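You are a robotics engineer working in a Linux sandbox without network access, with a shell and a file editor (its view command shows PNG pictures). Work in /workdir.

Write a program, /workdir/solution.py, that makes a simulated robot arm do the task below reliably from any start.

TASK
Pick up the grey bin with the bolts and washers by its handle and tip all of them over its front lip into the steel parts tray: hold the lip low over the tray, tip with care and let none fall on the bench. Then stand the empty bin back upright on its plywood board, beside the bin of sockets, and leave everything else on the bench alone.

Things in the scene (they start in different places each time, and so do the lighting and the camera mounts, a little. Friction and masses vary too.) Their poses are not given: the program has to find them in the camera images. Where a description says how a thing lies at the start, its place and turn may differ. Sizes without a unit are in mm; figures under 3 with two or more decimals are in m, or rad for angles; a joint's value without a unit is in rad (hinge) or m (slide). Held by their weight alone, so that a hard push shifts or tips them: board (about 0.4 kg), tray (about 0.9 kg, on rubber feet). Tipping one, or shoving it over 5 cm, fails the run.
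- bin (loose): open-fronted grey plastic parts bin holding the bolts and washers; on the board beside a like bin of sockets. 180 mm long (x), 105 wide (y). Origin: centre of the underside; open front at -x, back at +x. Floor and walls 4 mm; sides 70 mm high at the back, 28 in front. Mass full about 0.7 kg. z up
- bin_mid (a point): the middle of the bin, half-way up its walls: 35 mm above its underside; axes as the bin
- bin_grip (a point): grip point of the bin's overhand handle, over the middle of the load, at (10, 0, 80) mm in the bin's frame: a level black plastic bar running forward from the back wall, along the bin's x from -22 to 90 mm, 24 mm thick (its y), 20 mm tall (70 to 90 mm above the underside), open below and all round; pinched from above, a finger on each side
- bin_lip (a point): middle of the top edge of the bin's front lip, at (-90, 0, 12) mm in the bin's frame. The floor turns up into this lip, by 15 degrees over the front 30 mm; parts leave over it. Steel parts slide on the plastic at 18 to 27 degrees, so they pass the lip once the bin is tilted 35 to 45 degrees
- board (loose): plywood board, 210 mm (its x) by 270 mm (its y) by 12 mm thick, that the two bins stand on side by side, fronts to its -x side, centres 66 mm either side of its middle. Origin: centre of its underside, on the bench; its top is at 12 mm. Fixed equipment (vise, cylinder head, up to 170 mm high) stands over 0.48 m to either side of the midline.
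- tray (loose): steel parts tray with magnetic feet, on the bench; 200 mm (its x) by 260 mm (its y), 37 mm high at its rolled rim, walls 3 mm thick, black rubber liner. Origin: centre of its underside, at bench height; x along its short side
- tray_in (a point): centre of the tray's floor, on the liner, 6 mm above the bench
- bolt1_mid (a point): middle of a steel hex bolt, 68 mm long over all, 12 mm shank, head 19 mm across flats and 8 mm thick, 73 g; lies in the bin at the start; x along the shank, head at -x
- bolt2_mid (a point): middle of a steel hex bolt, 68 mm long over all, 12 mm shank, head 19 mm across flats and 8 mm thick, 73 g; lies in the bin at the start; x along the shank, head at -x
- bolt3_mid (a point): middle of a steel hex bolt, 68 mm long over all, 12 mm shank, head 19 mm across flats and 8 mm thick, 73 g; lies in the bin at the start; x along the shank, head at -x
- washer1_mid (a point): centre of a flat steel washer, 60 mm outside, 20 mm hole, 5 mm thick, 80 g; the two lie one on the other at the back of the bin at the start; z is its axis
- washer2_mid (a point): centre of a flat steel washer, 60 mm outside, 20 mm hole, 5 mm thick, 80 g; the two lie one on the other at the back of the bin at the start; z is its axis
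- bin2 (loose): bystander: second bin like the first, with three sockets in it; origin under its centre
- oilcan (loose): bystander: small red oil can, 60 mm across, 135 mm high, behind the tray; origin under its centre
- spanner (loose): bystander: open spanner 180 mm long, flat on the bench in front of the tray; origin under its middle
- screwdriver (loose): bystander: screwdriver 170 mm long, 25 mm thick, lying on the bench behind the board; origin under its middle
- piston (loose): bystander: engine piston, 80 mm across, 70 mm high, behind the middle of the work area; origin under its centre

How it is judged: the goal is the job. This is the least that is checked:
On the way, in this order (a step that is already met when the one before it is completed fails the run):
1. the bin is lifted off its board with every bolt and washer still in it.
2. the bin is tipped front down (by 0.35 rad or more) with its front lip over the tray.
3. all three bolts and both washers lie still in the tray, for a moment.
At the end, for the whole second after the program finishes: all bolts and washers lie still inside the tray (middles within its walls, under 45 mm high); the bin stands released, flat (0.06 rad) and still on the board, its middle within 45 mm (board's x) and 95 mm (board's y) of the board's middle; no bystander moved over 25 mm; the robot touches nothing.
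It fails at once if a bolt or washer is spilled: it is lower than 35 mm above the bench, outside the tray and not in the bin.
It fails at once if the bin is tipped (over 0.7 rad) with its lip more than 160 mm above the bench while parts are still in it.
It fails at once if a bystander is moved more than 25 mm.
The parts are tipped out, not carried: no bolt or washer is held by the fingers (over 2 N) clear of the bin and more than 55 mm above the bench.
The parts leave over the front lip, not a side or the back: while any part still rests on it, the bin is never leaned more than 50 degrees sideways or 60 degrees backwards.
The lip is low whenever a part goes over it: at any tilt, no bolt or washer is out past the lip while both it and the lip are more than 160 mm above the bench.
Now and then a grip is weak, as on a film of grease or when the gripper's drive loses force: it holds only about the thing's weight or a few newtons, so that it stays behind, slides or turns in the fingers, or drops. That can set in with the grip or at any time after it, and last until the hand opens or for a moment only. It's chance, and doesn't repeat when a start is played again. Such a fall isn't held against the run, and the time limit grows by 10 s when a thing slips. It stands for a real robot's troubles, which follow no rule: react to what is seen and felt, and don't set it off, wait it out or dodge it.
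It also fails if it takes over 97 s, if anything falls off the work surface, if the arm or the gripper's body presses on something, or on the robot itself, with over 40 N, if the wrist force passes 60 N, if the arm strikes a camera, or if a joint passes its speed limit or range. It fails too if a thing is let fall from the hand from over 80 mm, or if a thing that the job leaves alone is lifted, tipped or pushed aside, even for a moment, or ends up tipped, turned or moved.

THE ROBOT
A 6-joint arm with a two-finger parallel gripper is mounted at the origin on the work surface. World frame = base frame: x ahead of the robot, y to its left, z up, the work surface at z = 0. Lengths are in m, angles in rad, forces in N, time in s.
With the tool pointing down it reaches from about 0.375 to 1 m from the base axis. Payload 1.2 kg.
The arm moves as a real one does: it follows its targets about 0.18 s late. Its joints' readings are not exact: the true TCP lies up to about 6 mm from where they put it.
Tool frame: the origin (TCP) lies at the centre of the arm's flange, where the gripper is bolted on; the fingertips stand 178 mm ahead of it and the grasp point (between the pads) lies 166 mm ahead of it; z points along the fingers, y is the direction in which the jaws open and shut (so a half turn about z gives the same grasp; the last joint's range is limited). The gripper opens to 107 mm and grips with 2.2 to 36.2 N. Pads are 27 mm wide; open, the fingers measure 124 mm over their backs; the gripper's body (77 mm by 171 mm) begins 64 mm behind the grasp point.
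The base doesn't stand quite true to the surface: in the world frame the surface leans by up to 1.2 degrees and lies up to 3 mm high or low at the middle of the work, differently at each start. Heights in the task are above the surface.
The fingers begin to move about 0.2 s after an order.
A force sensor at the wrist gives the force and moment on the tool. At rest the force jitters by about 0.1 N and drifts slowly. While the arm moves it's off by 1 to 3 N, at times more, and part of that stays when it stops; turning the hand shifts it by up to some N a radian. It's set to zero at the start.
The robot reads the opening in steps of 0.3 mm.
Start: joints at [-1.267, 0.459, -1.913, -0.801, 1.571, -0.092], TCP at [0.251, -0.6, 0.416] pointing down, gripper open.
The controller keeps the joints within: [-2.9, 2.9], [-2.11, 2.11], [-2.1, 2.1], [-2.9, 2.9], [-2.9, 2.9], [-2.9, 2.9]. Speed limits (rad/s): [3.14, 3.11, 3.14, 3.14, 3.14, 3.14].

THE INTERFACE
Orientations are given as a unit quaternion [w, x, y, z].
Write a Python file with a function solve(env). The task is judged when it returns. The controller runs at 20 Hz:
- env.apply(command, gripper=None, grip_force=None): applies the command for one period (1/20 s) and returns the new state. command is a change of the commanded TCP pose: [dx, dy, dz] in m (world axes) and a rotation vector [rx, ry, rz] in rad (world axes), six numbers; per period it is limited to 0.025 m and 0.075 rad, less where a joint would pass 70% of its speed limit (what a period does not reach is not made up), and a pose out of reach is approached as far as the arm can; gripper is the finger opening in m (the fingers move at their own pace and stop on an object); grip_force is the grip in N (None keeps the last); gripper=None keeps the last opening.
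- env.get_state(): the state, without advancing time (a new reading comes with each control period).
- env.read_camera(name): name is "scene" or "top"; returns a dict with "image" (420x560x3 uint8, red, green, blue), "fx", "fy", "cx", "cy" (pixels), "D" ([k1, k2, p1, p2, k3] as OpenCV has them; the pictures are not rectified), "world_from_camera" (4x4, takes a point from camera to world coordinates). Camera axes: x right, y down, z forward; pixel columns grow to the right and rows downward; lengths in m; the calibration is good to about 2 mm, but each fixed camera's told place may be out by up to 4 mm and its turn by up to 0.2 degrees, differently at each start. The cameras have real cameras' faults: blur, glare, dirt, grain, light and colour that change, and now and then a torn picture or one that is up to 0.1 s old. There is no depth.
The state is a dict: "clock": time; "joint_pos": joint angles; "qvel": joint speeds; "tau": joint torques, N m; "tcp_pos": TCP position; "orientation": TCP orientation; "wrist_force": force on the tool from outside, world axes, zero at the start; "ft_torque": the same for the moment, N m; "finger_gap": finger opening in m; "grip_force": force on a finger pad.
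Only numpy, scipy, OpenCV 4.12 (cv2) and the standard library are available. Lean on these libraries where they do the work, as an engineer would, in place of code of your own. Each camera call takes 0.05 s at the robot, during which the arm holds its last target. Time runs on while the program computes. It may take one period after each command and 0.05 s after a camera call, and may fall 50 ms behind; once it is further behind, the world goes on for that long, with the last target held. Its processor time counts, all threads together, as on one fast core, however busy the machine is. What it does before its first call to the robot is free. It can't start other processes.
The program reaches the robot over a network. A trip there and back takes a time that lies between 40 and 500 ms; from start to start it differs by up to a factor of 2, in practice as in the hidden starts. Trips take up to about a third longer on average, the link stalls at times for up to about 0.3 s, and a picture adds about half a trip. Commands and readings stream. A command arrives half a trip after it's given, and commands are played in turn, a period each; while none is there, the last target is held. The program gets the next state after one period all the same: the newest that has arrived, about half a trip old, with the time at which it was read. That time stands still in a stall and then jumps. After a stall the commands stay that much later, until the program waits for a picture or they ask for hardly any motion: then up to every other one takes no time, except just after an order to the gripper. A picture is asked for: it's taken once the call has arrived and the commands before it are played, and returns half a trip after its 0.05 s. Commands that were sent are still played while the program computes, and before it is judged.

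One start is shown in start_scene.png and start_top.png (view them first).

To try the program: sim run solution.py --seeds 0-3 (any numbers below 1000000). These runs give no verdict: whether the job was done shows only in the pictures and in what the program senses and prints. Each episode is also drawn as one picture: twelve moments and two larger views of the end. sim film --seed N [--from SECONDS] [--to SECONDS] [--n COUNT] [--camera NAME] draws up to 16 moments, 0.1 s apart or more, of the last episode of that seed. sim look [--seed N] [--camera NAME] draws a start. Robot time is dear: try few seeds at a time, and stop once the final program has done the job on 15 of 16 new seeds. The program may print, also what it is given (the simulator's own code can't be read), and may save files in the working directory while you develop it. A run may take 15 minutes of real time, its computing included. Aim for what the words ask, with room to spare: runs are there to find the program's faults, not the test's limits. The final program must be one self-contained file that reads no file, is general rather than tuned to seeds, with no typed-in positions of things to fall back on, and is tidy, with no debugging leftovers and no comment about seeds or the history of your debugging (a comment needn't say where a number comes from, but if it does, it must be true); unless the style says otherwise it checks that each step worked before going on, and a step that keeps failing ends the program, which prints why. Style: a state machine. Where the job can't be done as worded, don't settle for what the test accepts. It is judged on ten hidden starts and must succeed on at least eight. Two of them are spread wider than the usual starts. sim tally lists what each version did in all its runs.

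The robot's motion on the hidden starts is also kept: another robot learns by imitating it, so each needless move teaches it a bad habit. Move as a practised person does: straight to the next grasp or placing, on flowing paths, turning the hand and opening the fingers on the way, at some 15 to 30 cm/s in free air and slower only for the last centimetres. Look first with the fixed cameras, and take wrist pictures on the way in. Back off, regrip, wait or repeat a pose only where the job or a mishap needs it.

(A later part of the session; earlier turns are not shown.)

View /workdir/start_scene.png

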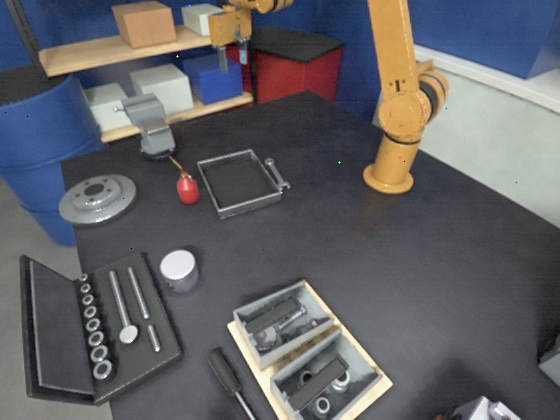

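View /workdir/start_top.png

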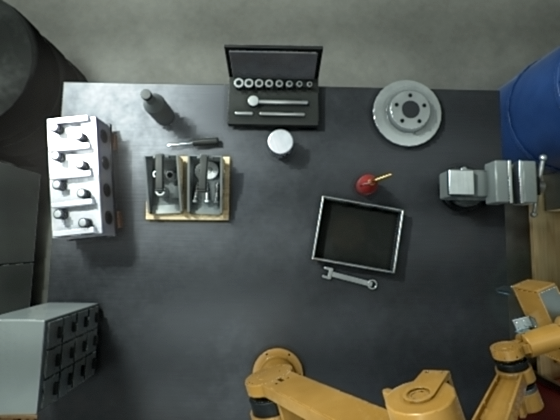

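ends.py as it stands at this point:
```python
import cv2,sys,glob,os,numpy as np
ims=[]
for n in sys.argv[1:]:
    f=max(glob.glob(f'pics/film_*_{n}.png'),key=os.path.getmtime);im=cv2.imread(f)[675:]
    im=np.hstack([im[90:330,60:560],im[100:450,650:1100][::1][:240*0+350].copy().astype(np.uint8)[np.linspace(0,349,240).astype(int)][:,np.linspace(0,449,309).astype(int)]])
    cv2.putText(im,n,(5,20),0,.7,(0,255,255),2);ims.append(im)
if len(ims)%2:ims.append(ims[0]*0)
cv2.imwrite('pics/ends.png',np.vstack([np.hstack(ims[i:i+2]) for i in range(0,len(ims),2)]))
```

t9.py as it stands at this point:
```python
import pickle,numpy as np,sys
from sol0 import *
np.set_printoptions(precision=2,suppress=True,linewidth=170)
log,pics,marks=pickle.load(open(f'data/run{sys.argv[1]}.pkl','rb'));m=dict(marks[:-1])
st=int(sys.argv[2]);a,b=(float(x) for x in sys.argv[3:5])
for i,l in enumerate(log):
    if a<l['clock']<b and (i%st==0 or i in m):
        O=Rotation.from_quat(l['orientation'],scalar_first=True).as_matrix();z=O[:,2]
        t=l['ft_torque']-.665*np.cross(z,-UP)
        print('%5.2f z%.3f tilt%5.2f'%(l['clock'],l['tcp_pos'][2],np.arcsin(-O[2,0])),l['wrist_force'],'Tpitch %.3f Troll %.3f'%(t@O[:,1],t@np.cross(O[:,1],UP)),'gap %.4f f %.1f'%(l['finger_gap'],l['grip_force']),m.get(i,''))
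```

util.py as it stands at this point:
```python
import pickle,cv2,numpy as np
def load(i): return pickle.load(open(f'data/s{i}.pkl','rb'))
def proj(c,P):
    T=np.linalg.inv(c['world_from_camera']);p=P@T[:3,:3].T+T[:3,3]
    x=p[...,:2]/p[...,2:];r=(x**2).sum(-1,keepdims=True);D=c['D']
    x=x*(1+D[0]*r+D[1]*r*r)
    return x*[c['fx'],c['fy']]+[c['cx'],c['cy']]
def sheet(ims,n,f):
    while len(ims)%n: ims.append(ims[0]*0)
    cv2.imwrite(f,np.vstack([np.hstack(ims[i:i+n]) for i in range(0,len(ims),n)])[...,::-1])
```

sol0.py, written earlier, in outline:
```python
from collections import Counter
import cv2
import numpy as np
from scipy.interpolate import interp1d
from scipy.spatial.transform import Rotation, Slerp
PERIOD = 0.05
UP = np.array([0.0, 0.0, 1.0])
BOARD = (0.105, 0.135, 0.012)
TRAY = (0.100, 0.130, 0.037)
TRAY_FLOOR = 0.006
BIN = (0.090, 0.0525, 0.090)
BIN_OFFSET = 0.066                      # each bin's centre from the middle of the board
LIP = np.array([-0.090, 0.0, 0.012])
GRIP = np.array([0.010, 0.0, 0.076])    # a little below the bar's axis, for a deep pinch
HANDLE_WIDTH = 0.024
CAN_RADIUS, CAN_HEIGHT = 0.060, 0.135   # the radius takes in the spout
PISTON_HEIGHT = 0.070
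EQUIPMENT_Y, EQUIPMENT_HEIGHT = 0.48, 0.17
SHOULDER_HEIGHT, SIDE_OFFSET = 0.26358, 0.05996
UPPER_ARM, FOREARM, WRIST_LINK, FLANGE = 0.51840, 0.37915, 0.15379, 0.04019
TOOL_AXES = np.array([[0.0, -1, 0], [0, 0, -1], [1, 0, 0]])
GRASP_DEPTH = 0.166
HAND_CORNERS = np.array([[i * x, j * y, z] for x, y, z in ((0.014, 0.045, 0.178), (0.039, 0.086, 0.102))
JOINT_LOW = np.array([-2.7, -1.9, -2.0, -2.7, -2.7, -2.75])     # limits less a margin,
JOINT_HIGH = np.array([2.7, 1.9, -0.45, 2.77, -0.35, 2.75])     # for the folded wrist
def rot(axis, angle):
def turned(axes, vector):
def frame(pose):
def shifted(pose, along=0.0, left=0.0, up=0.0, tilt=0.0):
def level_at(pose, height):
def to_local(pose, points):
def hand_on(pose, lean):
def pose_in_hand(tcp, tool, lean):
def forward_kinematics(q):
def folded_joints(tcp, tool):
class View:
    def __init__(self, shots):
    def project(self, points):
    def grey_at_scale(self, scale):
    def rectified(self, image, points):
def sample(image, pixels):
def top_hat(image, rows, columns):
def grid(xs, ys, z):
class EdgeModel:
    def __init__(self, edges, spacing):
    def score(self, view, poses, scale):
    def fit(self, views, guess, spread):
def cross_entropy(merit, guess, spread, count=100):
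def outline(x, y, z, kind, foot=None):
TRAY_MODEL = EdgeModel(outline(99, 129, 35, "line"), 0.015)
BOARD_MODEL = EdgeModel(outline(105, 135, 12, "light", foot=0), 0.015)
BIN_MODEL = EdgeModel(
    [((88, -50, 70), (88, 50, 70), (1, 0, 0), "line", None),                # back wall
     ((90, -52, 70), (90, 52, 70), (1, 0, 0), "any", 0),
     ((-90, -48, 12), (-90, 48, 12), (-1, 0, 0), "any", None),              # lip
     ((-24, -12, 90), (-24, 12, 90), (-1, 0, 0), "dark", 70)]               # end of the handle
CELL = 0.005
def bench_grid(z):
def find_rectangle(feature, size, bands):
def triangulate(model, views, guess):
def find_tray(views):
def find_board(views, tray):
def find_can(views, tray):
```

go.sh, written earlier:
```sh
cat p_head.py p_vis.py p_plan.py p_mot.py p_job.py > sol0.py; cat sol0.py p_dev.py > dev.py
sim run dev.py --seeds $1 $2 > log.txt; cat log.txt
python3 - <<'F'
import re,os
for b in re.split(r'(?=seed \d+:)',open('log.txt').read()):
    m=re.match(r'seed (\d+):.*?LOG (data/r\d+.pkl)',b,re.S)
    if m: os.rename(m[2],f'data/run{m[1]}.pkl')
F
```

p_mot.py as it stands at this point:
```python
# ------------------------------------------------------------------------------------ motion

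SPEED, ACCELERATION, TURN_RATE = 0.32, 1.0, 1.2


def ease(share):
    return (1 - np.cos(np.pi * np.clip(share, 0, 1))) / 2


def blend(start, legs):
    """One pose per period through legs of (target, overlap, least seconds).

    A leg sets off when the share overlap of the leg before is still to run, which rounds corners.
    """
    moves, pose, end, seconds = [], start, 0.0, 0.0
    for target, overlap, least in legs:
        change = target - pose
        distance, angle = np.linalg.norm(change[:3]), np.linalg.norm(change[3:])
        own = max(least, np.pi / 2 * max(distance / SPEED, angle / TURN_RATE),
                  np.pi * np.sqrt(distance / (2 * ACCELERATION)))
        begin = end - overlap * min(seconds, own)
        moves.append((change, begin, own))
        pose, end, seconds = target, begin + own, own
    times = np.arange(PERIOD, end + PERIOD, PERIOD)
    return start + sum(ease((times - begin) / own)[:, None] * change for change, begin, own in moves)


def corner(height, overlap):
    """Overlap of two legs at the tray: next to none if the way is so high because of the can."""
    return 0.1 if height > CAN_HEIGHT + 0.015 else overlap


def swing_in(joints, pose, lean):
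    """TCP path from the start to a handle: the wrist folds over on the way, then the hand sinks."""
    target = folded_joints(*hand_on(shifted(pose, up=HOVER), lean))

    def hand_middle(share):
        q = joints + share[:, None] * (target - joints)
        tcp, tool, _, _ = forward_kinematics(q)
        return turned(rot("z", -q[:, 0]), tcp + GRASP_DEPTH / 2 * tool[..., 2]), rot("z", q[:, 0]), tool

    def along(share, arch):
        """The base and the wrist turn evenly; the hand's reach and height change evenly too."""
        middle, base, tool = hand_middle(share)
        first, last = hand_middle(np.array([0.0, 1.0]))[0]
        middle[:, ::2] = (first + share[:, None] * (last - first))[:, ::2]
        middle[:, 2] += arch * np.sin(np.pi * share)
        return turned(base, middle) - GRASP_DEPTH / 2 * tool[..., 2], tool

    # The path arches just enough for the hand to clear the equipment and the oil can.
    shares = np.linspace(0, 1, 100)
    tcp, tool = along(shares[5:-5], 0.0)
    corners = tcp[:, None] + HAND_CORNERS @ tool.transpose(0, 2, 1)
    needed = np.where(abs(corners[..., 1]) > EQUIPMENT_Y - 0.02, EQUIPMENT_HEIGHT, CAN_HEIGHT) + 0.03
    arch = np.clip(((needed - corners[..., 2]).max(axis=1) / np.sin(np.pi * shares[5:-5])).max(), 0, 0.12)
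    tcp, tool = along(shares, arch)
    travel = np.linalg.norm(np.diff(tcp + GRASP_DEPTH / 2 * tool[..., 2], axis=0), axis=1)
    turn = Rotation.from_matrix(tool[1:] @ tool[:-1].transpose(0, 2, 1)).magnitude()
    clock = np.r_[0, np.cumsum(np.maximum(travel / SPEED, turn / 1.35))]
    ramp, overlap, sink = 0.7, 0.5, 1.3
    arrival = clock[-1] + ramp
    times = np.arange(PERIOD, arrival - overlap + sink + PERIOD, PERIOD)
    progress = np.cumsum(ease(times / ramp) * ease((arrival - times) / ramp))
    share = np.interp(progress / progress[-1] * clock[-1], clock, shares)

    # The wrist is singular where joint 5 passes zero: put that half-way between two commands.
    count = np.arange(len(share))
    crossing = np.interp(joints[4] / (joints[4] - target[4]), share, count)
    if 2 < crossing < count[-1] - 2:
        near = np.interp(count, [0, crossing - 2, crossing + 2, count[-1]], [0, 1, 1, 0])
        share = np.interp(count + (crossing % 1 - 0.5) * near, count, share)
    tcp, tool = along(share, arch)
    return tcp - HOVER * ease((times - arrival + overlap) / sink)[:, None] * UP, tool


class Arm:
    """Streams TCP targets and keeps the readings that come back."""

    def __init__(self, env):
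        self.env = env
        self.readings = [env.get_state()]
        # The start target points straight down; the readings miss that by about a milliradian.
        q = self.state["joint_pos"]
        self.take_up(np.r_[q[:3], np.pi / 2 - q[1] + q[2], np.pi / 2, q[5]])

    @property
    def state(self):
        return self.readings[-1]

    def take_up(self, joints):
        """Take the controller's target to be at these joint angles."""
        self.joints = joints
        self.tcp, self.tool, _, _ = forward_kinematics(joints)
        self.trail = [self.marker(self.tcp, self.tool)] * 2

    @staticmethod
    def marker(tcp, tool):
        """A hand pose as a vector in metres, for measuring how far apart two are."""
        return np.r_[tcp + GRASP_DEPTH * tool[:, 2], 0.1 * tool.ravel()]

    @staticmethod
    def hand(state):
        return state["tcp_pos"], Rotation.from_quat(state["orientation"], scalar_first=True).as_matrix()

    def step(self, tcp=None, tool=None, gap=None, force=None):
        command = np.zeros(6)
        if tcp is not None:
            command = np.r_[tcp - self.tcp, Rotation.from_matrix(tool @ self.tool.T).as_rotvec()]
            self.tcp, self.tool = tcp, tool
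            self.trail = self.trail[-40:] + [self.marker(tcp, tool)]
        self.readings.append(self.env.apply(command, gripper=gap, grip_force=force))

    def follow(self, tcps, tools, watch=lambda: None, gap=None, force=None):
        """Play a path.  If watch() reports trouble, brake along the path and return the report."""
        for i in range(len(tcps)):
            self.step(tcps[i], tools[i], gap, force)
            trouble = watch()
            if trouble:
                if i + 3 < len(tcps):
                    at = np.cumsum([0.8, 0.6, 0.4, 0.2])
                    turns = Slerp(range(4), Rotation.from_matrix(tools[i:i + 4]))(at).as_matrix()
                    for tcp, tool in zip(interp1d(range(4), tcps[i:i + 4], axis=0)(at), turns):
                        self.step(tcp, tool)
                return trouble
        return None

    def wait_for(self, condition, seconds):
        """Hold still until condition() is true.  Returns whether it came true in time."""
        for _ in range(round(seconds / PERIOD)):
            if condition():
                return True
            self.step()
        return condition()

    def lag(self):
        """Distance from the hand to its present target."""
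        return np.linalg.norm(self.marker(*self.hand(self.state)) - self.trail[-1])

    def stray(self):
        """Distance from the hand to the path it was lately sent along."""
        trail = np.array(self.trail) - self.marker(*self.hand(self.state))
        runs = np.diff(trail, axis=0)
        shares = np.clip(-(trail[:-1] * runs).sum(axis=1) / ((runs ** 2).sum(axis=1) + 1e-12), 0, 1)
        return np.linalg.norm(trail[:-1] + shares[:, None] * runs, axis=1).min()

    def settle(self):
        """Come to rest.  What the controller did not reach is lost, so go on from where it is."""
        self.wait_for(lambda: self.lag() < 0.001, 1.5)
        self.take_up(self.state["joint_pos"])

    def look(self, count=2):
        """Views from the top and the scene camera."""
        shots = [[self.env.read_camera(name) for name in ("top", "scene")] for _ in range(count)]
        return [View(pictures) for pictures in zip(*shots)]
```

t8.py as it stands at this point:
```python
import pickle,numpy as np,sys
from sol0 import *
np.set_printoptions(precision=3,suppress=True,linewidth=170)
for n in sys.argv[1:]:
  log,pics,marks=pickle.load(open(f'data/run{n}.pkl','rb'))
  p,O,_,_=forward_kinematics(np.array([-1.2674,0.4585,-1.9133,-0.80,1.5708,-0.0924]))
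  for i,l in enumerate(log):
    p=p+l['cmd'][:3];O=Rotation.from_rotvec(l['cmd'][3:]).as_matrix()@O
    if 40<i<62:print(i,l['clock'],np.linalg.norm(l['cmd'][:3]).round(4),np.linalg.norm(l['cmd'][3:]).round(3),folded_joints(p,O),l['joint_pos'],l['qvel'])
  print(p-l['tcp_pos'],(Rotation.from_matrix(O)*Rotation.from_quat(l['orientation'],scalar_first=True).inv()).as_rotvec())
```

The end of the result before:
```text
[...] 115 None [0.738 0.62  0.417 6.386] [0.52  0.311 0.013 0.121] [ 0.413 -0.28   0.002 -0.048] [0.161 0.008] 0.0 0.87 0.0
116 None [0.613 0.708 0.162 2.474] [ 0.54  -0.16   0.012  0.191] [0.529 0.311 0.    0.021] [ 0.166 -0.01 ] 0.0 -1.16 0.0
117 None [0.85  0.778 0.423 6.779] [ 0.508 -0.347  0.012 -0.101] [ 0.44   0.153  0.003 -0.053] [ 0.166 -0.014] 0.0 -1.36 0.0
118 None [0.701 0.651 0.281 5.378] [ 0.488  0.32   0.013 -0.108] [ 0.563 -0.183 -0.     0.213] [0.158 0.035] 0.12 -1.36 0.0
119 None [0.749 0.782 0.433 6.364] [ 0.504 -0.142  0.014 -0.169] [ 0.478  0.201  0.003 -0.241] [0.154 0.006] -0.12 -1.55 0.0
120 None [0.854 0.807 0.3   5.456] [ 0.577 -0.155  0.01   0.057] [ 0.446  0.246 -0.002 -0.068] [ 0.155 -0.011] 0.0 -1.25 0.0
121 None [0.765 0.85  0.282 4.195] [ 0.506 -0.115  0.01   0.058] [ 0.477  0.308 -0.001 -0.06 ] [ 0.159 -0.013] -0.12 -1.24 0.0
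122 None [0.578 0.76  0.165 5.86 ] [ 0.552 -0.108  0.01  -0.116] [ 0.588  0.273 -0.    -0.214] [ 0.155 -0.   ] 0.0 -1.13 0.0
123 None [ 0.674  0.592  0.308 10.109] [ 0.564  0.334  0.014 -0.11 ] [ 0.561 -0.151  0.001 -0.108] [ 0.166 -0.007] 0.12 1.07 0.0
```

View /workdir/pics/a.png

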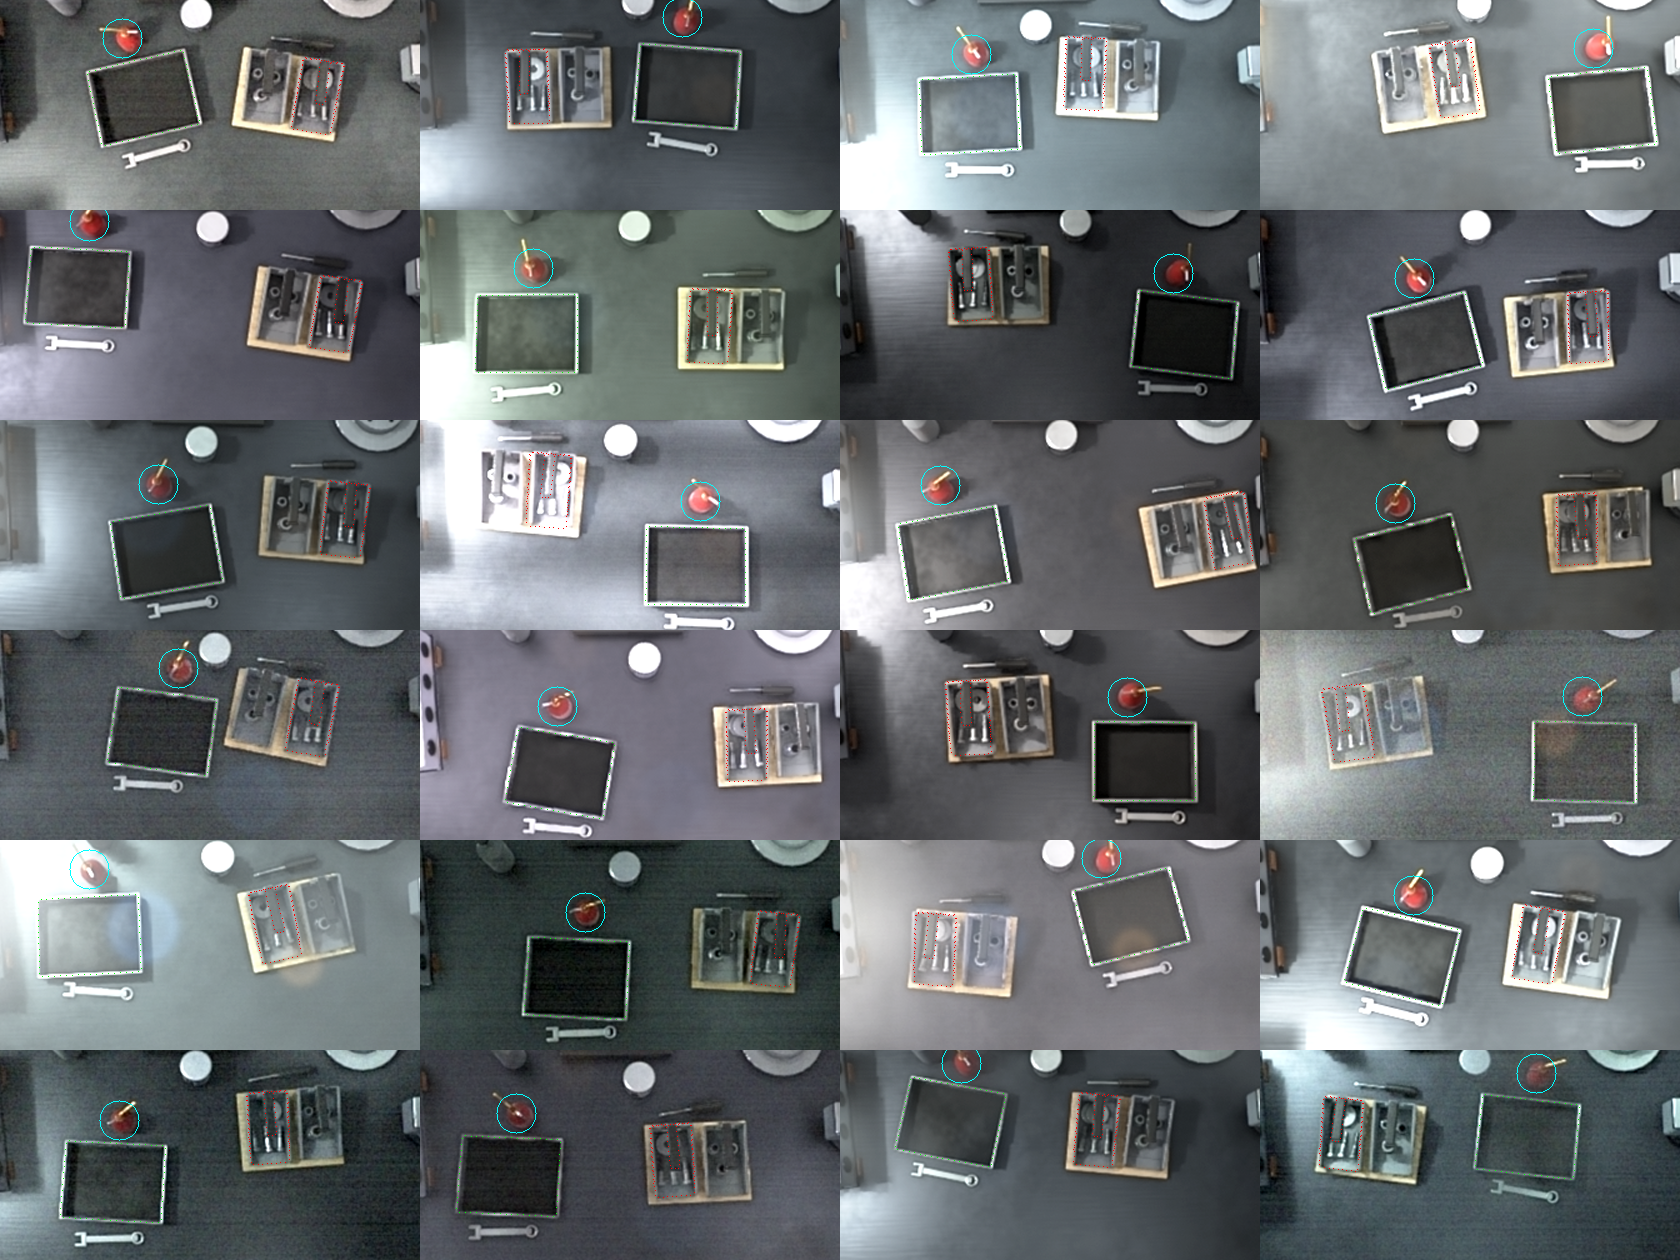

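```bash
cd /workdir; sed -i 's/self.lag() < 0.001, 1.5/self.lag() < 0.0015, 1.5/' p_mot.py; for s in 110 112 118 104; do bash go.sh $s --film | grep -v drawn; done; python3 ends.py 110 112 118 104; sim tally | tail -3; ls -t pics/film_*_110.png | head -1 | xargs -I{} cp {} pics/b.png
```

View /workdir/pics/ends.png

View /workdir/pics/b.png

```text
seed 110: ran (24.97 s, 0.22 s of it while the program computed)
  peaks (forces smoothed over 0.04 s; joint_speed as a share of its limit): {'wrist_N': 8.31, 'joint_speed': 0.4}
  printed:
    plan [ 0.495 -0.432  0.007  0.176  0.     0.   ] [ 0.444  0.27  -0.002  0.185  0.     0.   ] 0.12 [ 0.5   0.16  0.04 -0.99  0.    0.  ]
    8.0 s: the bin left the fingers; next: dropped
    left -0.76 n=48
    done: the parts are tipped out and the bin is back on its board
    LOG data/r3645594.pkl [('survey', 1.2), ('reach', 1.2), ('grasp', 6.6), ('carry', 7.2), ('dropped', 8.1), ('reach', 8.7), ('grasp', 10.1), ('carry', 10.7), ('pour', 14.6), ('bring_back', 17.8), ('set_down', 21.5), ('release', 22.5)]
1 run
seed 112: ran (19.02 s, 0.23 s of it while the program computed)
  peaks (forces smoothed over 0.04 s; joint_speed as a share of its limit): {'wrist_N': 7.72, 'joint_speed': 0.48}
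  printed:
    plan [ 0.541 -0.249  0.015 -0.165  0.     0.   ] [ 0.506  0.13   0.    -0.119  0.     0.   ] 0.0 [ 0.51  0.    0.04 -1.43  0.    0.  ]
    left -0.61 n=27
    done: the parts are tipped out and the bin is back on its board
    LOG data/r3616043.pkl [('survey', 1.1), ('reach', 1.1), ('grasp', 6.3), ('carry', 6.9), ('pour', 9.6), ('bring_back', 12.7), ('set_down', 15.4), ('release', 16.5)]
1 run
seed 118: ran (21.73 s, 0.23 s of it while the program computed)
  peaks (forces smoothed over 0.04 s; joint_speed as a share of its limit): {'wrist_N': 7.23, 'joint_speed': 0.37}
  printed:
    plan [ 0.488  0.32   0.013 -0.108  0.     0.   ] [ 0.563 -0.183 -0.     0.213  0.     0.   ] 0.12 [ 0.58 -0.27  0.04 -1.36  0.    0.  ]
    left -0.71 n=59
    done: the parts are tipped out and the bin is back on its board
    LOG data/r3816816.pkl [('survey', 0.9), ('reach', 0.9), ('grasp', 6.4), ('carry', 7.0), ('pour', 10.9), ('bring_back', 14.1), ('set_down', 18.5), ('release', 19.3)]
1 run
seed 104: ran (20.85 s, 0.22 s of it while the program computed)
  peaks (forces smoothed over 0.04 s; joint_speed as a share of its limit): {'wrist_N': 7.1, 'joint_speed': 0.37}
  printed:
    plan [ 0.505 -0.318  0.009 -0.138  0.     0.   ] [ 0.574  0.338 -0.001 -0.045  0.     0.   ] 0.0 [ 0.6   0.22  0.04 -1.09 -0.   -0.  ]
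    left -0.68 n=43
    done: the parts are tipped out and the bin is back on its board
    LOG data/r4166010.pkl [('survey', 1.2), ('reach', 1.2), ('grasp', 6.4), ('carry', 7.0), ('pour', 10.7), ('bring_back', 13.9), ('set_down', 17.4), ('release', 18.4)]
1 run
version 13, dev.py: 1 runs, on seeds 5; peak wrist force 8 N, highest fall 37 mm, largest shift of a thing to be left alone 0 mm
version 14, dev.py: 4 runs, on seeds 104,110,112,118; peak wrist force 8 N, highest fall 12 mm, largest shift of a thing to be left alone 0 mm
The program as it stands hasn't run.
```

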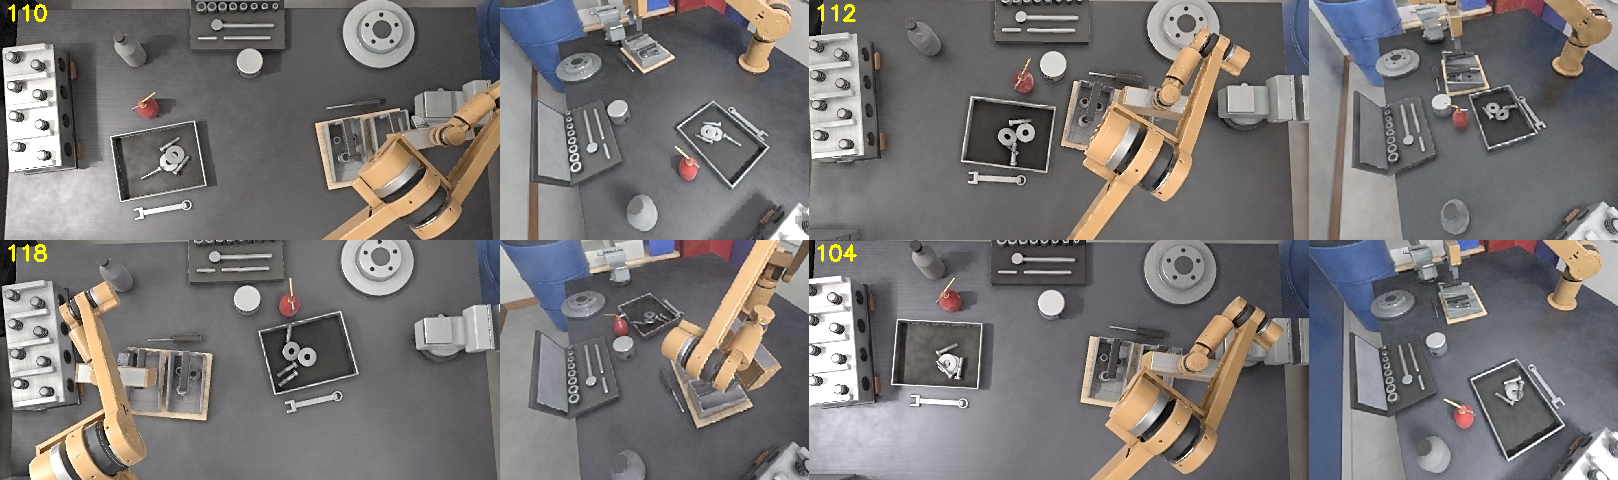

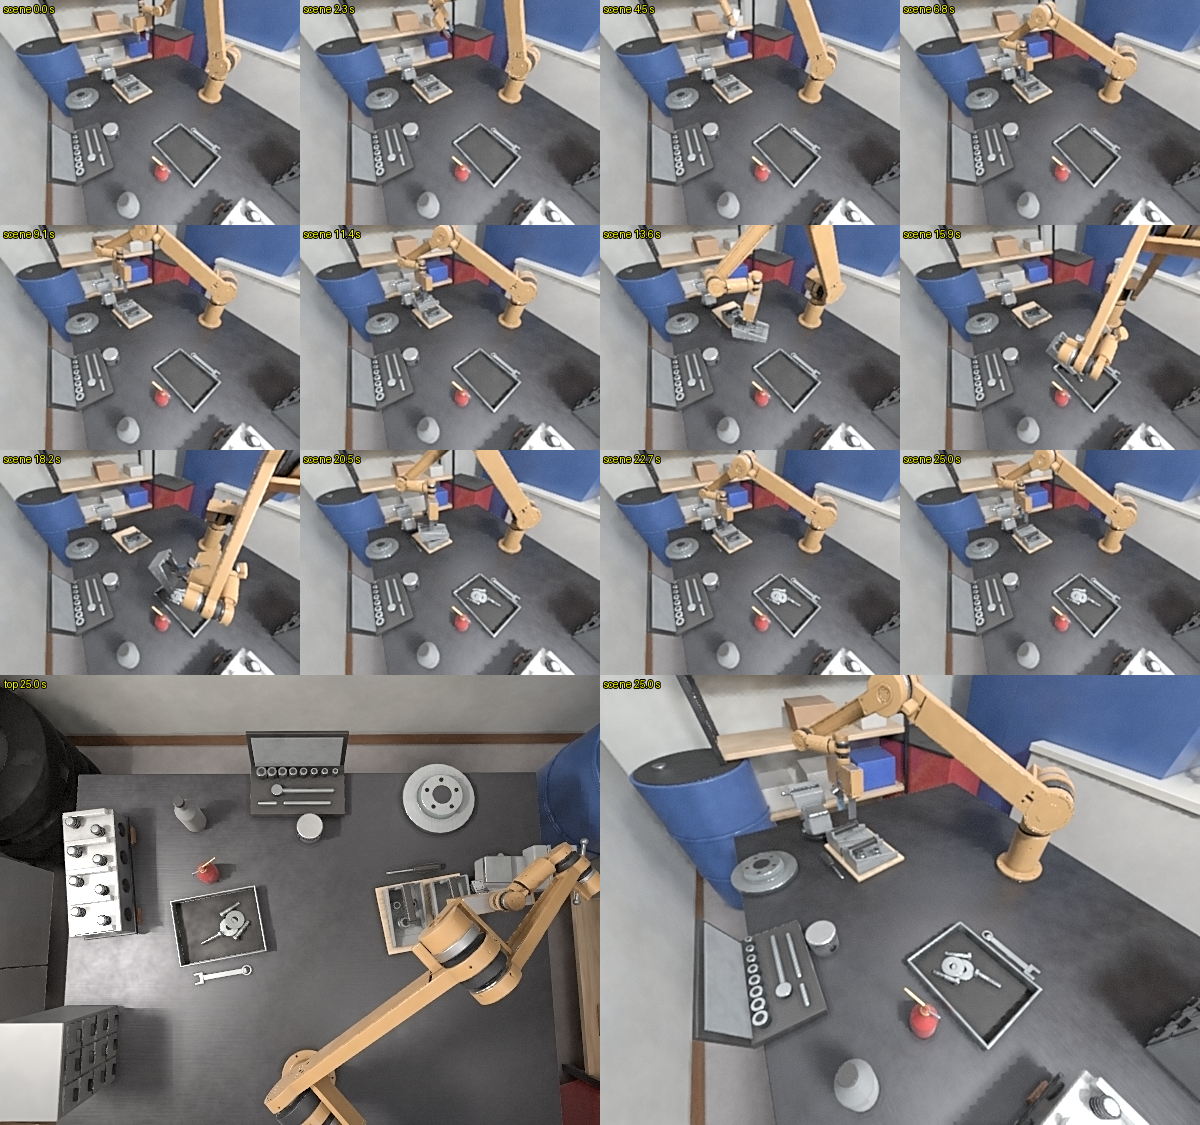

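```bash
cd /workdir; python3 t9.py 110 2 7.1 8.1; python3 - <<'E'
from util import load;from sol0 import *;from scipy.optimize import least_squares;import pickle
for s,a,b in((8,(177,103),(195,381)),(5,(174,123),(217,357)),(7,(187,108),(184,386))):
    d=load(s);V=[View(d[n][:1]) for n in('top','scene')]
    r=least_squares(lambda p:np.r_[V[0].project(p)-a,V[1].project(p)-b],[.75,.3,.15]);print(r.x.round(3),r.fun.round(1))
for n in(104,110,118,112,6,2):
    log=pickle.load(open(f'data/run{n}.pkl','rb'))[0];w=forward_kinematics(np.array([l['joint_pos'] for l in log]))[3];print(n,w[w[:,2].argmin()].round(3))
E
cp sol0.py solution.py; awk 'length>110{print FILENAME": "FNR": "length}' solution.py; sed -n '/^# -* planning/,$p' solution.py
```

```text
 7.12 z0.248 tilt 0.12 [-5.65  5.4   1.11] Tpitch -0.065 Troll 0.856 gap 0.0306 f 2.0 
 7.22 z0.248 tilt 0.12 [-3.74  0.97  2.96] Tpitch -0.280 Troll 0.366 gap 0.0240 f 36.0 carry
 7.33 z0.248 tilt 0.12 [-3.71  1.8   2.7 ] Tpitch -0.311 Troll 0.518 gap 0.0240 f 36.0 
 7.42 z0.248 tilt 0.12 [-4.56  3.63  1.08] Tpitch -0.178 Troll 0.720 gap 0.0240 f 15.5 
 7.53 z0.248 tilt 0.12 [-4.05  2.47 -2.25] Tpitch -0.171 Troll 0.494 gap 0.0240 f 14.7 
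 7.62 z0.252 tilt 0.12 [-4.1   0.73 -2.51] Tpitch -0.098 Troll 0.234 gap 0.0240 f 14.7 
 7.72 z0.261 tilt 0.12 [-3.91  2.   -2.09] Tpitch -0.102 Troll 0.336 gap 0.0240 f 14.7 
 7.83 z0.278 tilt 0.12 [-3.33  0.03 -1.23] Tpitch -0.133 Troll -0.079 gap 0.0115 f 0.0 
 7.92 z0.295 tilt 0.12 [-3.47  0.65 -0.26] Tpitch -0.113 Troll -0.035 gap 0.0014 f 0.0 
 8.02 z0.312 tilt 0.12 [-4.17  0.46 -0.25] Tpitch -0.114 Troll -0.025 gap 0.0003 f 0.0 
 8.07 z0.322 tilt 0.12 [-3.85  0.4   0.43] Tpitch -0.121 Troll -0.024 gap 0.0003 f 0.0 dropped
[0.799 0.304 0.175] [-1.8  3.4 -1.8 -0.2]
[0.75  0.303 0.185] [-0.6  1.1 -0.6 -0.1]
[0.797 0.304 0.172] [-0.8  1.7 -0.9 -0.1]
104 [0.619 0.505 0.267]
110 [0.492 0.448 0.253]
118 [0.609 0.394 0.309]
112 [0.624 0.271 0.259]
6 [0.657 0.439 0.271]
2 [ 0.648 -0.247  0.29 ]
solution.py: 225: 112
solution.py: 367: 112
solution.py: 368: 116
solution.py: 443: 112
# ---------------------------------------------------------------------------------- planning

HOVER = 0.11            # the hand comes down to a handle, and leaves it, over this distance
LEANS = (-0.12, 0.0, 0.12, 0.24, 0.36, 0.48)    # of the hand on the handle; leaning adds reach
POUR_HEIGHT = 0.050     # of the lip above the bench while the parts slide out
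EARLY_TILT = 0.30       # the lip is down by this tilt, before any part can pass it
FULL_TILT = 0.93
DRAW_BACK = 0.020       # the lip draws back while tipping, to spread the parts
CLEAR_RISE = 0.030      # and rises at the end, to free a bolt that leans on it


def pour_poses(over):
    """Early, full and raised pouring poses, from the level pose with the lip at its lowest."""
    full = shifted(over, along=DRAW_BACK, tilt=FULL_TILT)
    return shifted(over, tilt=EARLY_TILT), full, shifted(full, along=DRAW_BACK / 2, up=CLEAR_RISE)


def distance_to_bin(poses, point):
    """Level distance from a point to the footprint of a bin at each pose."""
    outside = abs(to_local(poses, point))[..., :2] - BIN[:2]
    return np.linalg.norm(np.maximum(outside, 0), axis=-1)


def carry_height(layout, start, end):
    """Lowest height of the bin's underside that clears what stands between two poses."""
    share = np.linspace(0, 1, 12).reshape((-1,) + (1,) * end.ndim)
    way = start + share * (end - start)
    over_bin = np.any([distance_to_bin(way, shifted(layout.other_bin, along=x)[:3]) < BIN[1] + 0.012
                       for x in (-0.05, 0.0, 0.05)], axis=(0, 1))
    over_can = (distance_to_bin(way, layout.can) < CAN_RADIUS + 0.005).any(axis=0)
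    tops = np.select([over_can, over_bin], [CAN_HEIGHT, BOARD[2] + BIN[2]], PISTON_HEIGHT)
    return layout.board[2] + tops + 0.028


def strain(layout, poses, lean):
    """Worst overrun of the joint margins, and of the clearances, over a series of held poses."""
    q = folded_joints(*hand_on(poses, lean))
    tcp, _, elbow, wrist = forward_kinematics(q)
    joints = np.maximum(q - JOINT_HIGH, JOINT_LOW - q).max(axis=-1)
    crowding = [0.20 - np.linalg.norm(point - layout.camera, axis=-1) for point in (wrist, (elbow + wrist) / 2)]
    crowding += [EQUIPMENT_HEIGHT + 0.07 - point[..., 2] for point in (tcp, wrist)]
    return np.maximum([joints.max(axis=0), np.max(crowding, axis=(0, 1))], 0)


def pour_candidates(layout):
    """Level poses with the lip well inside the tray, and a cost for each."""
    x, y, yaw = (a.ravel() for a in np.meshgrid(np.arange(-0.045, 0.046, 0.015),
                                                np.arange(-0.06, 0.061, 0.02),
                                                np.radians(np.arange(-105, 106, 7.5))))
    back = np.c_[np.cos(yaw), np.sin(yaw)]
    across = back[:, ::-1] * [-1, 1] * (BIN[1] - 0.004)
    lip, walls = np.c_[x, y], np.subtract(TRAY[:2], 0.003)
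    corners = np.array([lip + across, lip - across])
    drawn = corners + 1.5 * DRAW_BACK * back
    room = (walls - np.maximum(abs(corners), abs(drawn))).min(axis=(0, 2))
    run_out = ((walls + np.sign(back) * corners) / np.maximum(abs(back), 1e-6)).min(axis=(0, 2))
    cost = 25 * np.maximum(0.045 - room, 0) + 12 * np.maximum(0.125 - run_out, 0)

    centre = np.c_[lip - LIP[0] * back, np.full_like(x, POUR_HEIGHT - LIP[2])]
    poses = np.c_[layout.tray[:3] + centre @ rot("z", layout.tray[3]).T, yaw + layout.tray[3], 0 * x, 0 * x]
    cost += 60 * np.maximum(CAN_RADIUS + 0.01 - distance_to_bin(poses, layout.can), 0)
    rear = poses[:, :2] + turned(rot("z", poses[:, 3]), [BIN[0], 0, 0])[:, :2]
    cost += 60 * np.maximum(abs(rear[:, 1]) + BIN[1] - (EQUIPMENT_Y - 0.02), 0)
    keep = (room > 0.025) & (run_out > 0.075)
    keep &= cost < cost[keep].min() + 1.5
    return poses[keep], cost[keep]


def plan_pour(layout, start, emptied):
    """Choose the hand's lean and the pouring pose.  Returns both, and the joint margins' overrun."""
    overs, cost = pour_candidates(layout)
    height = carry_height(layout, start, overs)
    cost += 0.25 * abs(overs[:, 3] - start[3]) + np.linalg.norm((overs - start)[:, :2], axis=1) + 20 * height
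    lifted, arrived = level_at(np.broadcast_to(start, overs.shape), height), level_at(overs, height)
    early, full, raised = pour_poses(overs)
    pouring = np.array([(lifted + arrived) / 2, arrived, early, full, raised, (raised + arrived) / 2])
    resting = np.array([start, shifted(start, up=HOVER), layout.bin, shifted(layout.bin, up=HOVER)])

    options = []
    for lean in LEANS:
        worst = strain(layout, resting[:, None], lean)
        if not emptied:
            worst = np.maximum(worst, strain(layout, pouring, lean))
        joints, crowding = np.broadcast_to(worst, (2, len(overs)))
        total = cost + 15 * joints + 300 * joints ** 2 + 25 * crowding + 1.2 * abs(lean)
        k = total.argmin()
        options.append((total[k], lean, overs[k], joints[k]))
    return min(options, key=lambda option: option[0])[1:]


# ------------------------------------------------------------------------------------ motion

SPEED, ACCELERATION, TURN_RATE = 0.32, 1.0, 1.2


def ease(share):
    return (1 - np.cos(np.pi * np.clip(share, 0, 1))) / 2


def blend(start, legs):
    """One pose per period through legs of (target, overlap, least seconds).

    A leg sets off when the share overlap of the leg before is still to run, which rounds corners.
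    """
    moves, pose, end, seconds = [], start, 0.0, 0.0
    for target, overlap, least in legs:
        change = target - pose
        distance, angle = np.linalg.norm(change[:3]), np.linalg.norm(change[3:])
        own = max(least, np.pi / 2 * max(distance / SPEED, angle / TURN_RATE),
                  np.pi * np.sqrt(distance / (2 * ACCELERATION)))
        begin = end - overlap * min(seconds, own)
        moves.append((change, begin, own))
        pose, end, seconds = target, begin + own, own
    times = np.arange(PERIOD, end + PERIOD, PERIOD)
    return start + sum(ease((times - begin) / own)[:, None] * change for change, begin, own in moves)


def corner(height, overlap):
    """Overlap of two legs at the tray: next to none if the way is so high because of the can."""
    return 0.1 if height > CAN_HEIGHT + 0.015 else overlap


def swing_in(joints, pose, lean):
    """TCP path from the start to a handle: the wrist folds over on the way, then the hand sinks."""
    target = folded_joints(*hand_on(shifted(pose, up=HOVER), lean))

    def hand_middle(share):
        q = joints + share[:, None] * (target - joints)
        tcp, tool, _, _ = forward_kinematics(q)
        return turned(rot("z", -q[:, 0]), tcp + GRASP_DEPTH / 2 * tool[..., 2]), rot("z", q[:, 0]), tool

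    def along(share, arch):
        """The base and the wrist turn evenly; the hand's reach and height change evenly too."""
        middle, base, tool = hand_middle(share)
        first, last = hand_middle(np.array([0.0, 1.0]))[0]
        middle[:, ::2] = (first + share[:, None] * (last - first))[:, ::2]
        middle[:, 2] += arch * np.sin(np.pi * share)
        return turned(base, middle) - GRASP_DEPTH / 2 * tool[..., 2], tool

    # The path arches just enough for the hand to clear the equipment and the oil can.
    shares = np.linspace(0, 1, 100)
    tcp, tool = along(shares[5:-5], 0.0)
    corners = tcp[:, None] + HAND_CORNERS @ tool.transpose(0, 2, 1)
    needed = np.where(abs(corners[..., 1]) > EQUIPMENT_Y - 0.02, EQUIPMENT_HEIGHT, CAN_HEIGHT) + 0.03
    arch = np.clip(((needed - corners[..., 2]).max(axis=1) / np.sin(np.pi * shares[5:-5])).max(), 0, 0.12)
    tcp, tool = along(shares, arch)
    travel = np.linalg.norm(np.diff(tcp + GRASP_DEPTH / 2 * tool[..., 2], axis=0), axis=1)
    turn = Rotation.from_matrix(tool[1:] @ tool[:-1].transpose(0, 2, 1)).magnitude()
    clock = np.r_[0, np.cumsum(np.maximum(travel / SPEED, turn / 1.35))]
    ramp, overlap, sink = 0.7, 0.5, 1.3
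    arrival = clock[-1] + ramp
    times = np.arange(PERIOD, arrival - overlap + sink + PERIOD, PERIOD)
    progress = np.cumsum(ease(times / ramp) * ease((arrival - times) / ramp))
    share = np.interp(progress / progress[-1] * clock[-1], clock, shares)

    # The wrist is singular where joint 5 passes zero: put that half-way between two commands.
    count = np.arange(len(share))
    crossing = np.interp(joints[4] / (joints[4] - target[4]), share, count)
    if 2 < crossing < count[-1] - 2:
        near = np.interp(count, [0, crossing - 2, crossing + 2, count[-1]], [0, 1, 1, 0])
        share = np.interp(count + (crossing % 1 - 0.5) * near, count, share)
    tcp, tool = along(share, arch)
    return tcp - HOVER * ease((times - arrival + overlap) / sink)[:, None] * UP, tool


class Arm:
    """Streams TCP targets and keeps the readings that come back."""

    def __init__(self, env):
        self.env = env
        self.readings = [env.get_state()]
        # The start target points straight down; the readings miss that by about a milliradian.
        q = self.state["joint_pos"]
        self.take_up(np.r_[q[:3], np.pi / 2 - q[1] + q[2], np.pi / 2, q[5]])

    @property
    def state(self):
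        return self.readings[-1]

    def take_up(self, joints):
        """Take the controller's target to be at these joint angles."""
        self.joints = joints
        self.tcp, self.tool, _, _ = forward_kinematics(joints)
        self.trail = [self.marker(self.tcp, self.tool)] * 2

    @staticmethod
    def marker(tcp, tool):
        """A hand pose as a vector in metres, for measuring how far apart two are."""
        return np.r_[tcp + GRASP_DEPTH * tool[:, 2], 0.1 * tool.ravel()]

    @staticmethod
    def hand(state):
        return state["tcp_pos"], Rotation.from_quat(state["orientation"], scalar_first=True).as_matrix()

    def step(self, tcp=None, tool=None, gap=None, force=None):
        command = np.zeros(6)
        if tcp is not None:
            command = np.r_[tcp - self.tcp, Rotation.from_matrix(tool @ self.tool.T).as_rotvec()]
            self.tcp, self.tool = tcp, tool
            self.trail = self.trail[-40:] + [self.marker(tcp, tool)]
        self.readings.append(self.env.apply(command, gripper=gap, grip_force=force))

    def follow(self, tcps, tools, watch=lambda: None, gap=None, force=None):
        """Play a path.  If watch() reports trouble, brake along the path and return the report."""
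        for i in range(len(tcps)):
            self.step(tcps[i], tools[i], gap, force)
            trouble = watch()
            if trouble:
                if i + 3 < len(tcps):
                    at = np.cumsum([0.8, 0.6, 0.4, 0.2])
                    turns = Slerp(range(4), Rotation.from_matrix(tools[i:i + 4]))(at).as_matrix()
                    for tcp, tool in zip(interp1d(range(4), tcps[i:i + 4], axis=0)(at), turns):
                        self.step(tcp, tool)
                return trouble
        return None

    def wait_for(self, condition, seconds):
        """Hold still until condition() is true.  Returns whether it came true in time."""
        for _ in range(round(seconds / PERIOD)):
            if condition():
                return True
            self.step()
        return condition()

    def lag(self):
        """Distance from the hand to its present target."""
        return np.linalg.norm(self.marker(*self.hand(self.state)) - self.trail[-1])

    def stray(self):
        """Distance from the hand to the path it was lately sent along."""
        trail = np.array(self.trail) - self.marker(*self.hand(self.state))
        runs = np.diff(trail, axis=0)
        shares = np.clip(-(trail[:-1] * runs).sum(axis=1) / ((runs ** 2).sum(axis=1) + 1e-12), 0, 1)
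        return np.linalg.norm(trail[:-1] + shares[:, None] * runs, axis=1).min()

    def settle(self):
        """Come to rest.  What the controller did not reach is lost, so go on from where it is."""
        self.wait_for(lambda: self.lag() < 0.0015, 1.5)
        self.take_up(self.state["joint_pos"])

    def look(self, count=2):
        """Views from the top and the scene camera."""
        shots = [[self.env.read_camera(name) for name in ("top", "scene")] for _ in range(count)]
        return [View(pictures) for pictures in zip(*shots)]


# ----------------------------------------------------------------------------- state machine

OPEN_GAP = 0.074
FIRM_GRIP = 36.0
LIGHT_GRIP = 12.0       # lets the handle slide in the fingers if the bin meets the ground early
LANDING = 0.055         # the last part of a descent, made with the light grip
PARTS_WEIGHT = 3.72
MAX_POURS = 3
MAX_VISITS = 6
TIME_LIMIT = 92.0


class Job:
    """The state machine.  Each state is a method that returns the next state, or None to end.

    survey > reach > grasp > carry > pour > bring_back > set_down > release

    A bin that slips is put down at the nearest safe place (rescue).  After that, or after a
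    fall (dropped), the cameras look for it (find) and the job goes on from reach.
    """

    def __init__(self, env):
        self.arm = Arm(env)
        self.layout = None
        self.rest = None            # where the bin stands, or is about to be stood
        self.last_held = None       # its pose when it was last felt in the fingers
        self.folded = False         # the wrist has been folded over
        self.lean = 0.0
        self.over = None            # the pouring pose
        self.path = None            # what is left of a move that runs on into the next state
        self.free_force = 0.0       # vertical wrist force with an empty hand
        self.full_force = None      # and with the full bin
        self.level_forces = []      # readings from the present level flight
        self.pours = 0
        self.emptied = False
        self.shaky = False          # the bin may not sit in the hand as it was grasped

    def run(self):
        state, visits = self.survey, Counter()
        while state is not None:
            visits[state] += 1
            if visits[state] > MAX_VISITS:
                state = self.give_up(f"'{state.__name__}' keeps failing")
            elif self.arm.state["clock"] > TIME_LIMIT:
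                state = self.give_up("out of time")
            else:
                state = state()

    # States on the way

    def survey(self):
        self.layout = Layout(self.arm.look())
        if self.layout.doubt:
            return self.note(self.layout.doubt, self.survey)
        self.rest = self.layout.bin
        return self.plan()

    def reach(self):
        arm = self.arm
        if not self.folded:
            path = swing_in(arm.joints, self.rest, self.lean)
        else:
            legs = [(shifted(self.rest, up=HOVER), 0, 0), (self.rest, 0.35, 1.2)]
            path = hand_on(blend(self.target(), legs), self.lean)
        trouble = arm.follow(*path, self.watch_arm, gap=OPEN_GAP)
        if trouble:
            arm.settle()
            return self.note(trouble, self.reach)
        self.folded = True
        return self.grasp

    def grasp(self):
        arm = self.arm
        arm.step(gap=0.0, force=FIRM_GRIP)
        arm.wait_for(lambda: arm.state["finger_gap"] < OPEN_GAP - 0.005, 1.5)
        self.free_force = np.mean([state["wrist_force"][2] for state in arm.readings[-4:]])
        firm = arm.wait_for(lambda: arm.state["grip_force"] > 0.8 * FIRM_GRIP, 1.0)
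        on_handle = abs(arm.state["finger_gap"] - HANDLE_WIDTH) < 0.004
        if firm and on_handle:
            self.shaky = False
            return self.bring_back if self.emptied else self.carry
        self.open_hand()
        if on_handle:
            return self.note("the grip is weak", self.grasp)
        return self.note("the fingers missed the handle", self.find)

    def carry(self):
        height = carry_height(self.layout, self.rest, self.over)
        early, full, raised = pour_poses(self.over)
        path = blend(self.rest, [(level_at(self.rest, height), 0, 1.0),
                                 (level_at(self.over, height), 0.35, 0),
                                 (early, corner(height, 0.5), 1.3), (full, 0.4, 2.8), (raised, 0.3, 0.8)])
        tipping = np.flatnonzero(path[:, 4] < EARLY_TILT)[-1]
        self.path, self.level_forces = path[tipping:], []
        trouble = self.move_held(path[:tipping])
        if self.full_force is None and self.pours == 0 and len(self.level_forces) >= 5:
            self.full_force = np.mean(self.level_forces)
        return self.mishap(trouble) if trouble else self.pour

    def pour(self):
        self.pours += 1
        trouble = self.move_held(self.path)
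        return self.mishap(trouble) if trouble else self.bring_back

    def bring_back(self):
        def watch():
            may_pour = not self.emptied and self.pours < MAX_POURS
            if may_pour and len(self.level_forces) == 5 and self.weight_left() > 0.7:
                return "parts are still in the bin"
            return self.watch_bin()

        self.level_forces = []
        trouble = self.move_held(self.way_to(self.layout.bin, 1.2), watch)
        if trouble:
            return self.mishap(trouble)
        self.emptied = self.emptied or self.weight_left() < 0
        self.rest = self.layout.bin
        return self.set_down

    def set_down(self):
        arm = self.arm

        def supported():
            return arm.state["wrist_force"][2] > self.free_force - 0.5

        def watch():
            if arm.state["finger_gap"] < HANDLE_WIDTH - 0.006:
                return "the bin left the fingers"
            if arm.state["wrist_force"][2] > self.free_force + 4 and self.held()[2] > self.rest[2] + 0.006:
                return "the bin touched down early"
            return None

        trouble = arm.follow(*hand_on(self.path, self.lean), watch, force=LIGHT_GRIP)
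        if not trouble:
            arm.wait_for(lambda: watch() or arm.lag() < 0.003, 1.0)
            trouble = watch()
        if not trouble and not arm.wait_for(supported, 0.25):
            creep = np.array([shifted(self.rest, up=-depth) for depth in np.arange(1, 60) * 0.00025])
            if not arm.follow(*hand_on(creep, self.lean), supported):
                trouble = "no support is felt under the bin"
        self.shaky = self.shaky or bool(trouble)
        return self.note(trouble, self.release) if trouble else self.release

    def release(self):
        if not self.open_hand():
            return self.note("the fingers did not open", self.release)
        if self.shaky:
            return self.find
        if not self.emptied and self.pours < MAX_POURS:
            return self.note("the bin still weighs too much", self.grasp)
        self.move([(shifted(self.rest, up=0.07), 0, 0)])
        return self.finish() if self.emptied else self.give_up("tipping does not empty the bin")

    # States after a mishap

    def rescue(self):
        """Take a slipping bin to the tray or to its board, whichever is nearer."""
        here, tray = self.target(), self.layout.tray
        in_tray = shifted(tray, up=TRAY_FLOOR + 0.008)
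        in_tray[3] += np.copysign(np.pi / 2, here[3] - tray[3])
        self.rest = min((in_tray, self.layout.bin), key=lambda pose: np.linalg.norm((pose - here)[:2]))
        self.shaky = True
        trouble = self.move_held(self.way_to(self.rest, 2.2), self.watch_fall)
        return self.mishap(trouble) if trouble else self.set_down

    def dropped(self):
        """A bin that stayed behind is grasped again where it stands; one that fell is sought."""
        lost_at = self.last_held
        stayed = np.linalg.norm((lost_at - self.rest)[:2]) < 0.01 and lost_at[2] < self.rest[2] + 0.05
        self.open_hand()
        if stayed and not self.shaky:
            return self.reach
        self.rest = lost_at
        return self.find

    def find(self):
        """Swing the arm out of both cameras' way and locate the bin."""
        here, layout = self.target(), self.layout
        bearing = max(np.arctan2(self.rest[1], self.rest[0]) - 0.75, -1.35)
        aside = np.array([0.48 * np.cos(bearing), 0.48 * np.sin(bearing), 0.15, 0, 0, 0])
        if np.linalg.norm((aside - here)[:2]) > 0.02:
            self.move([(level_at(here, aside[2]), 0, 0), (aside, 0.3, 0)])
        self.arm.settle()
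        pose = find_loose_bin(self.arm.look(), layout, self.rest)
        if pose is None:
            return self.note("no upright bin is seen", self.find)
        self.rest = pose
        offset = np.r_[to_local(layout.bin, pose[:3])[:2], (pose - layout.bin)[3:]]
        if self.emptied and (abs(offset) < [0.02, 0.015, 0.15, 0.1, 0.1]).all():
            return self.finish()
        return self.plan()

    # Transitions

    def plan(self):
        self.lean, self.over, excess = plan_pour(self.layout, self.rest, self.emptied)
        if excess > 0.12:
            return self.give_up("the arm cannot reach both the bin and a pouring pose")
        return self.reach

    def mishap(self, trouble):
        if self.watch_arm():
            self.arm.settle()
        return self.note(trouble, self.dropped if self.watch_fall() else self.rescue)

    def note(self, trouble, state):
        print(f"{self.arm.state['clock']:.1f} s: {trouble}; next: {state.__name__}")
        return state

    @staticmethod
    def finish():
        print("done: the parts are tipped out and the bin is back on its board")

    @staticmethod
    def give_up(reason):
        print(f"stopped: {reason}")

    # Moves

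    def target(self):
        return pose_in_hand(self.arm.tcp, self.arm.tool, self.lean)

    def move(self, legs):
        self.arm.follow(*hand_on(blend(self.target(), legs), self.lean))

    def move_held(self, path, watch=None):
        return self.arm.follow(*hand_on(path, self.lean), watch or self.watch_bin)

    def way_to(self, place, sink_seconds):
        """The path that takes the bin to just above a place.  The landing is left in self.path."""
        here = self.target()
        legs = [(place, 0.3, sink_seconds)]
        if np.linalg.norm((place - here)[:2]) > 0.01 or abs(place[3] - here[3]) > 0.1:
            height = carry_height(self.layout, here, place)
            legs = [(level_at(here, height), 0, 0), (level_at(place, height), corner(height, 0.35), 0)] + legs
        path = blend(here, legs)
        landing = max(np.flatnonzero(path[:, 2] > place[2] + LANDING), default=0)
        self.path = path[landing:]
        return path[:landing]

    def open_hand(self):
        self.arm.step(gap=OPEN_GAP)
        return self.arm.wait_for(lambda: self.arm.state["finger_gap"] > HANDLE_WIDTH + 0.02, 2.0)

    # Senses

    def held(self):
        """The pose of the bin by the arm's readings."""
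        return pose_in_hand(*self.arm.hand(self.arm.state), self.lean)

    def weight_left(self):
        """By how many newtons the bin is too heavy to count as empty.

        The allowance for the sensor's error is about one part's weight, and wider once the bin
        has been tipped again, because the sensor drifts.
        """
        full = self.free_force - 6.9 if self.full_force is None else self.full_force
        allowance = 0.8 if self.pours == 1 else 1.4
        lost = np.mean(self.level_forces) - full if self.level_forces else 0.0
        return PARTS_WEIGHT - allowance - lost

    def watch_arm(self):
        return "the hand is off its path" if self.arm.stray() > 0.007 else None

    def watch_fall(self):
        if self.arm.state["finger_gap"] > HANDLE_WIDTH - 0.006:
            self.last_held = self.held()
            return None
        return "the bin left the fingers"

    def watch_bin(self):
        """Look for trouble with the held bin, and weigh it while it flies level."""
        if fall := self.watch_fall():
            return fall
        before, now = self.arm.readings[-2:]
        pose, force = self.last_held, now["wrist_force"][2]
        if abs(pose[4]) < 0.08 and pose[2] > 0.08 and abs(now["tcp_pos"][2] - before["tcp_pos"][2]) < 0.003:
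            self.level_forces.append(force)
        if max(before["grip_force"], now["grip_force"]) < 0.3 * FIRM_GRIP:
            return "the grip has gone weak"
        if force > self.free_force + 15:
            return "the bin presses on something"
        return self.watch_arm()


def solve(env):
    Job(env).run()
```

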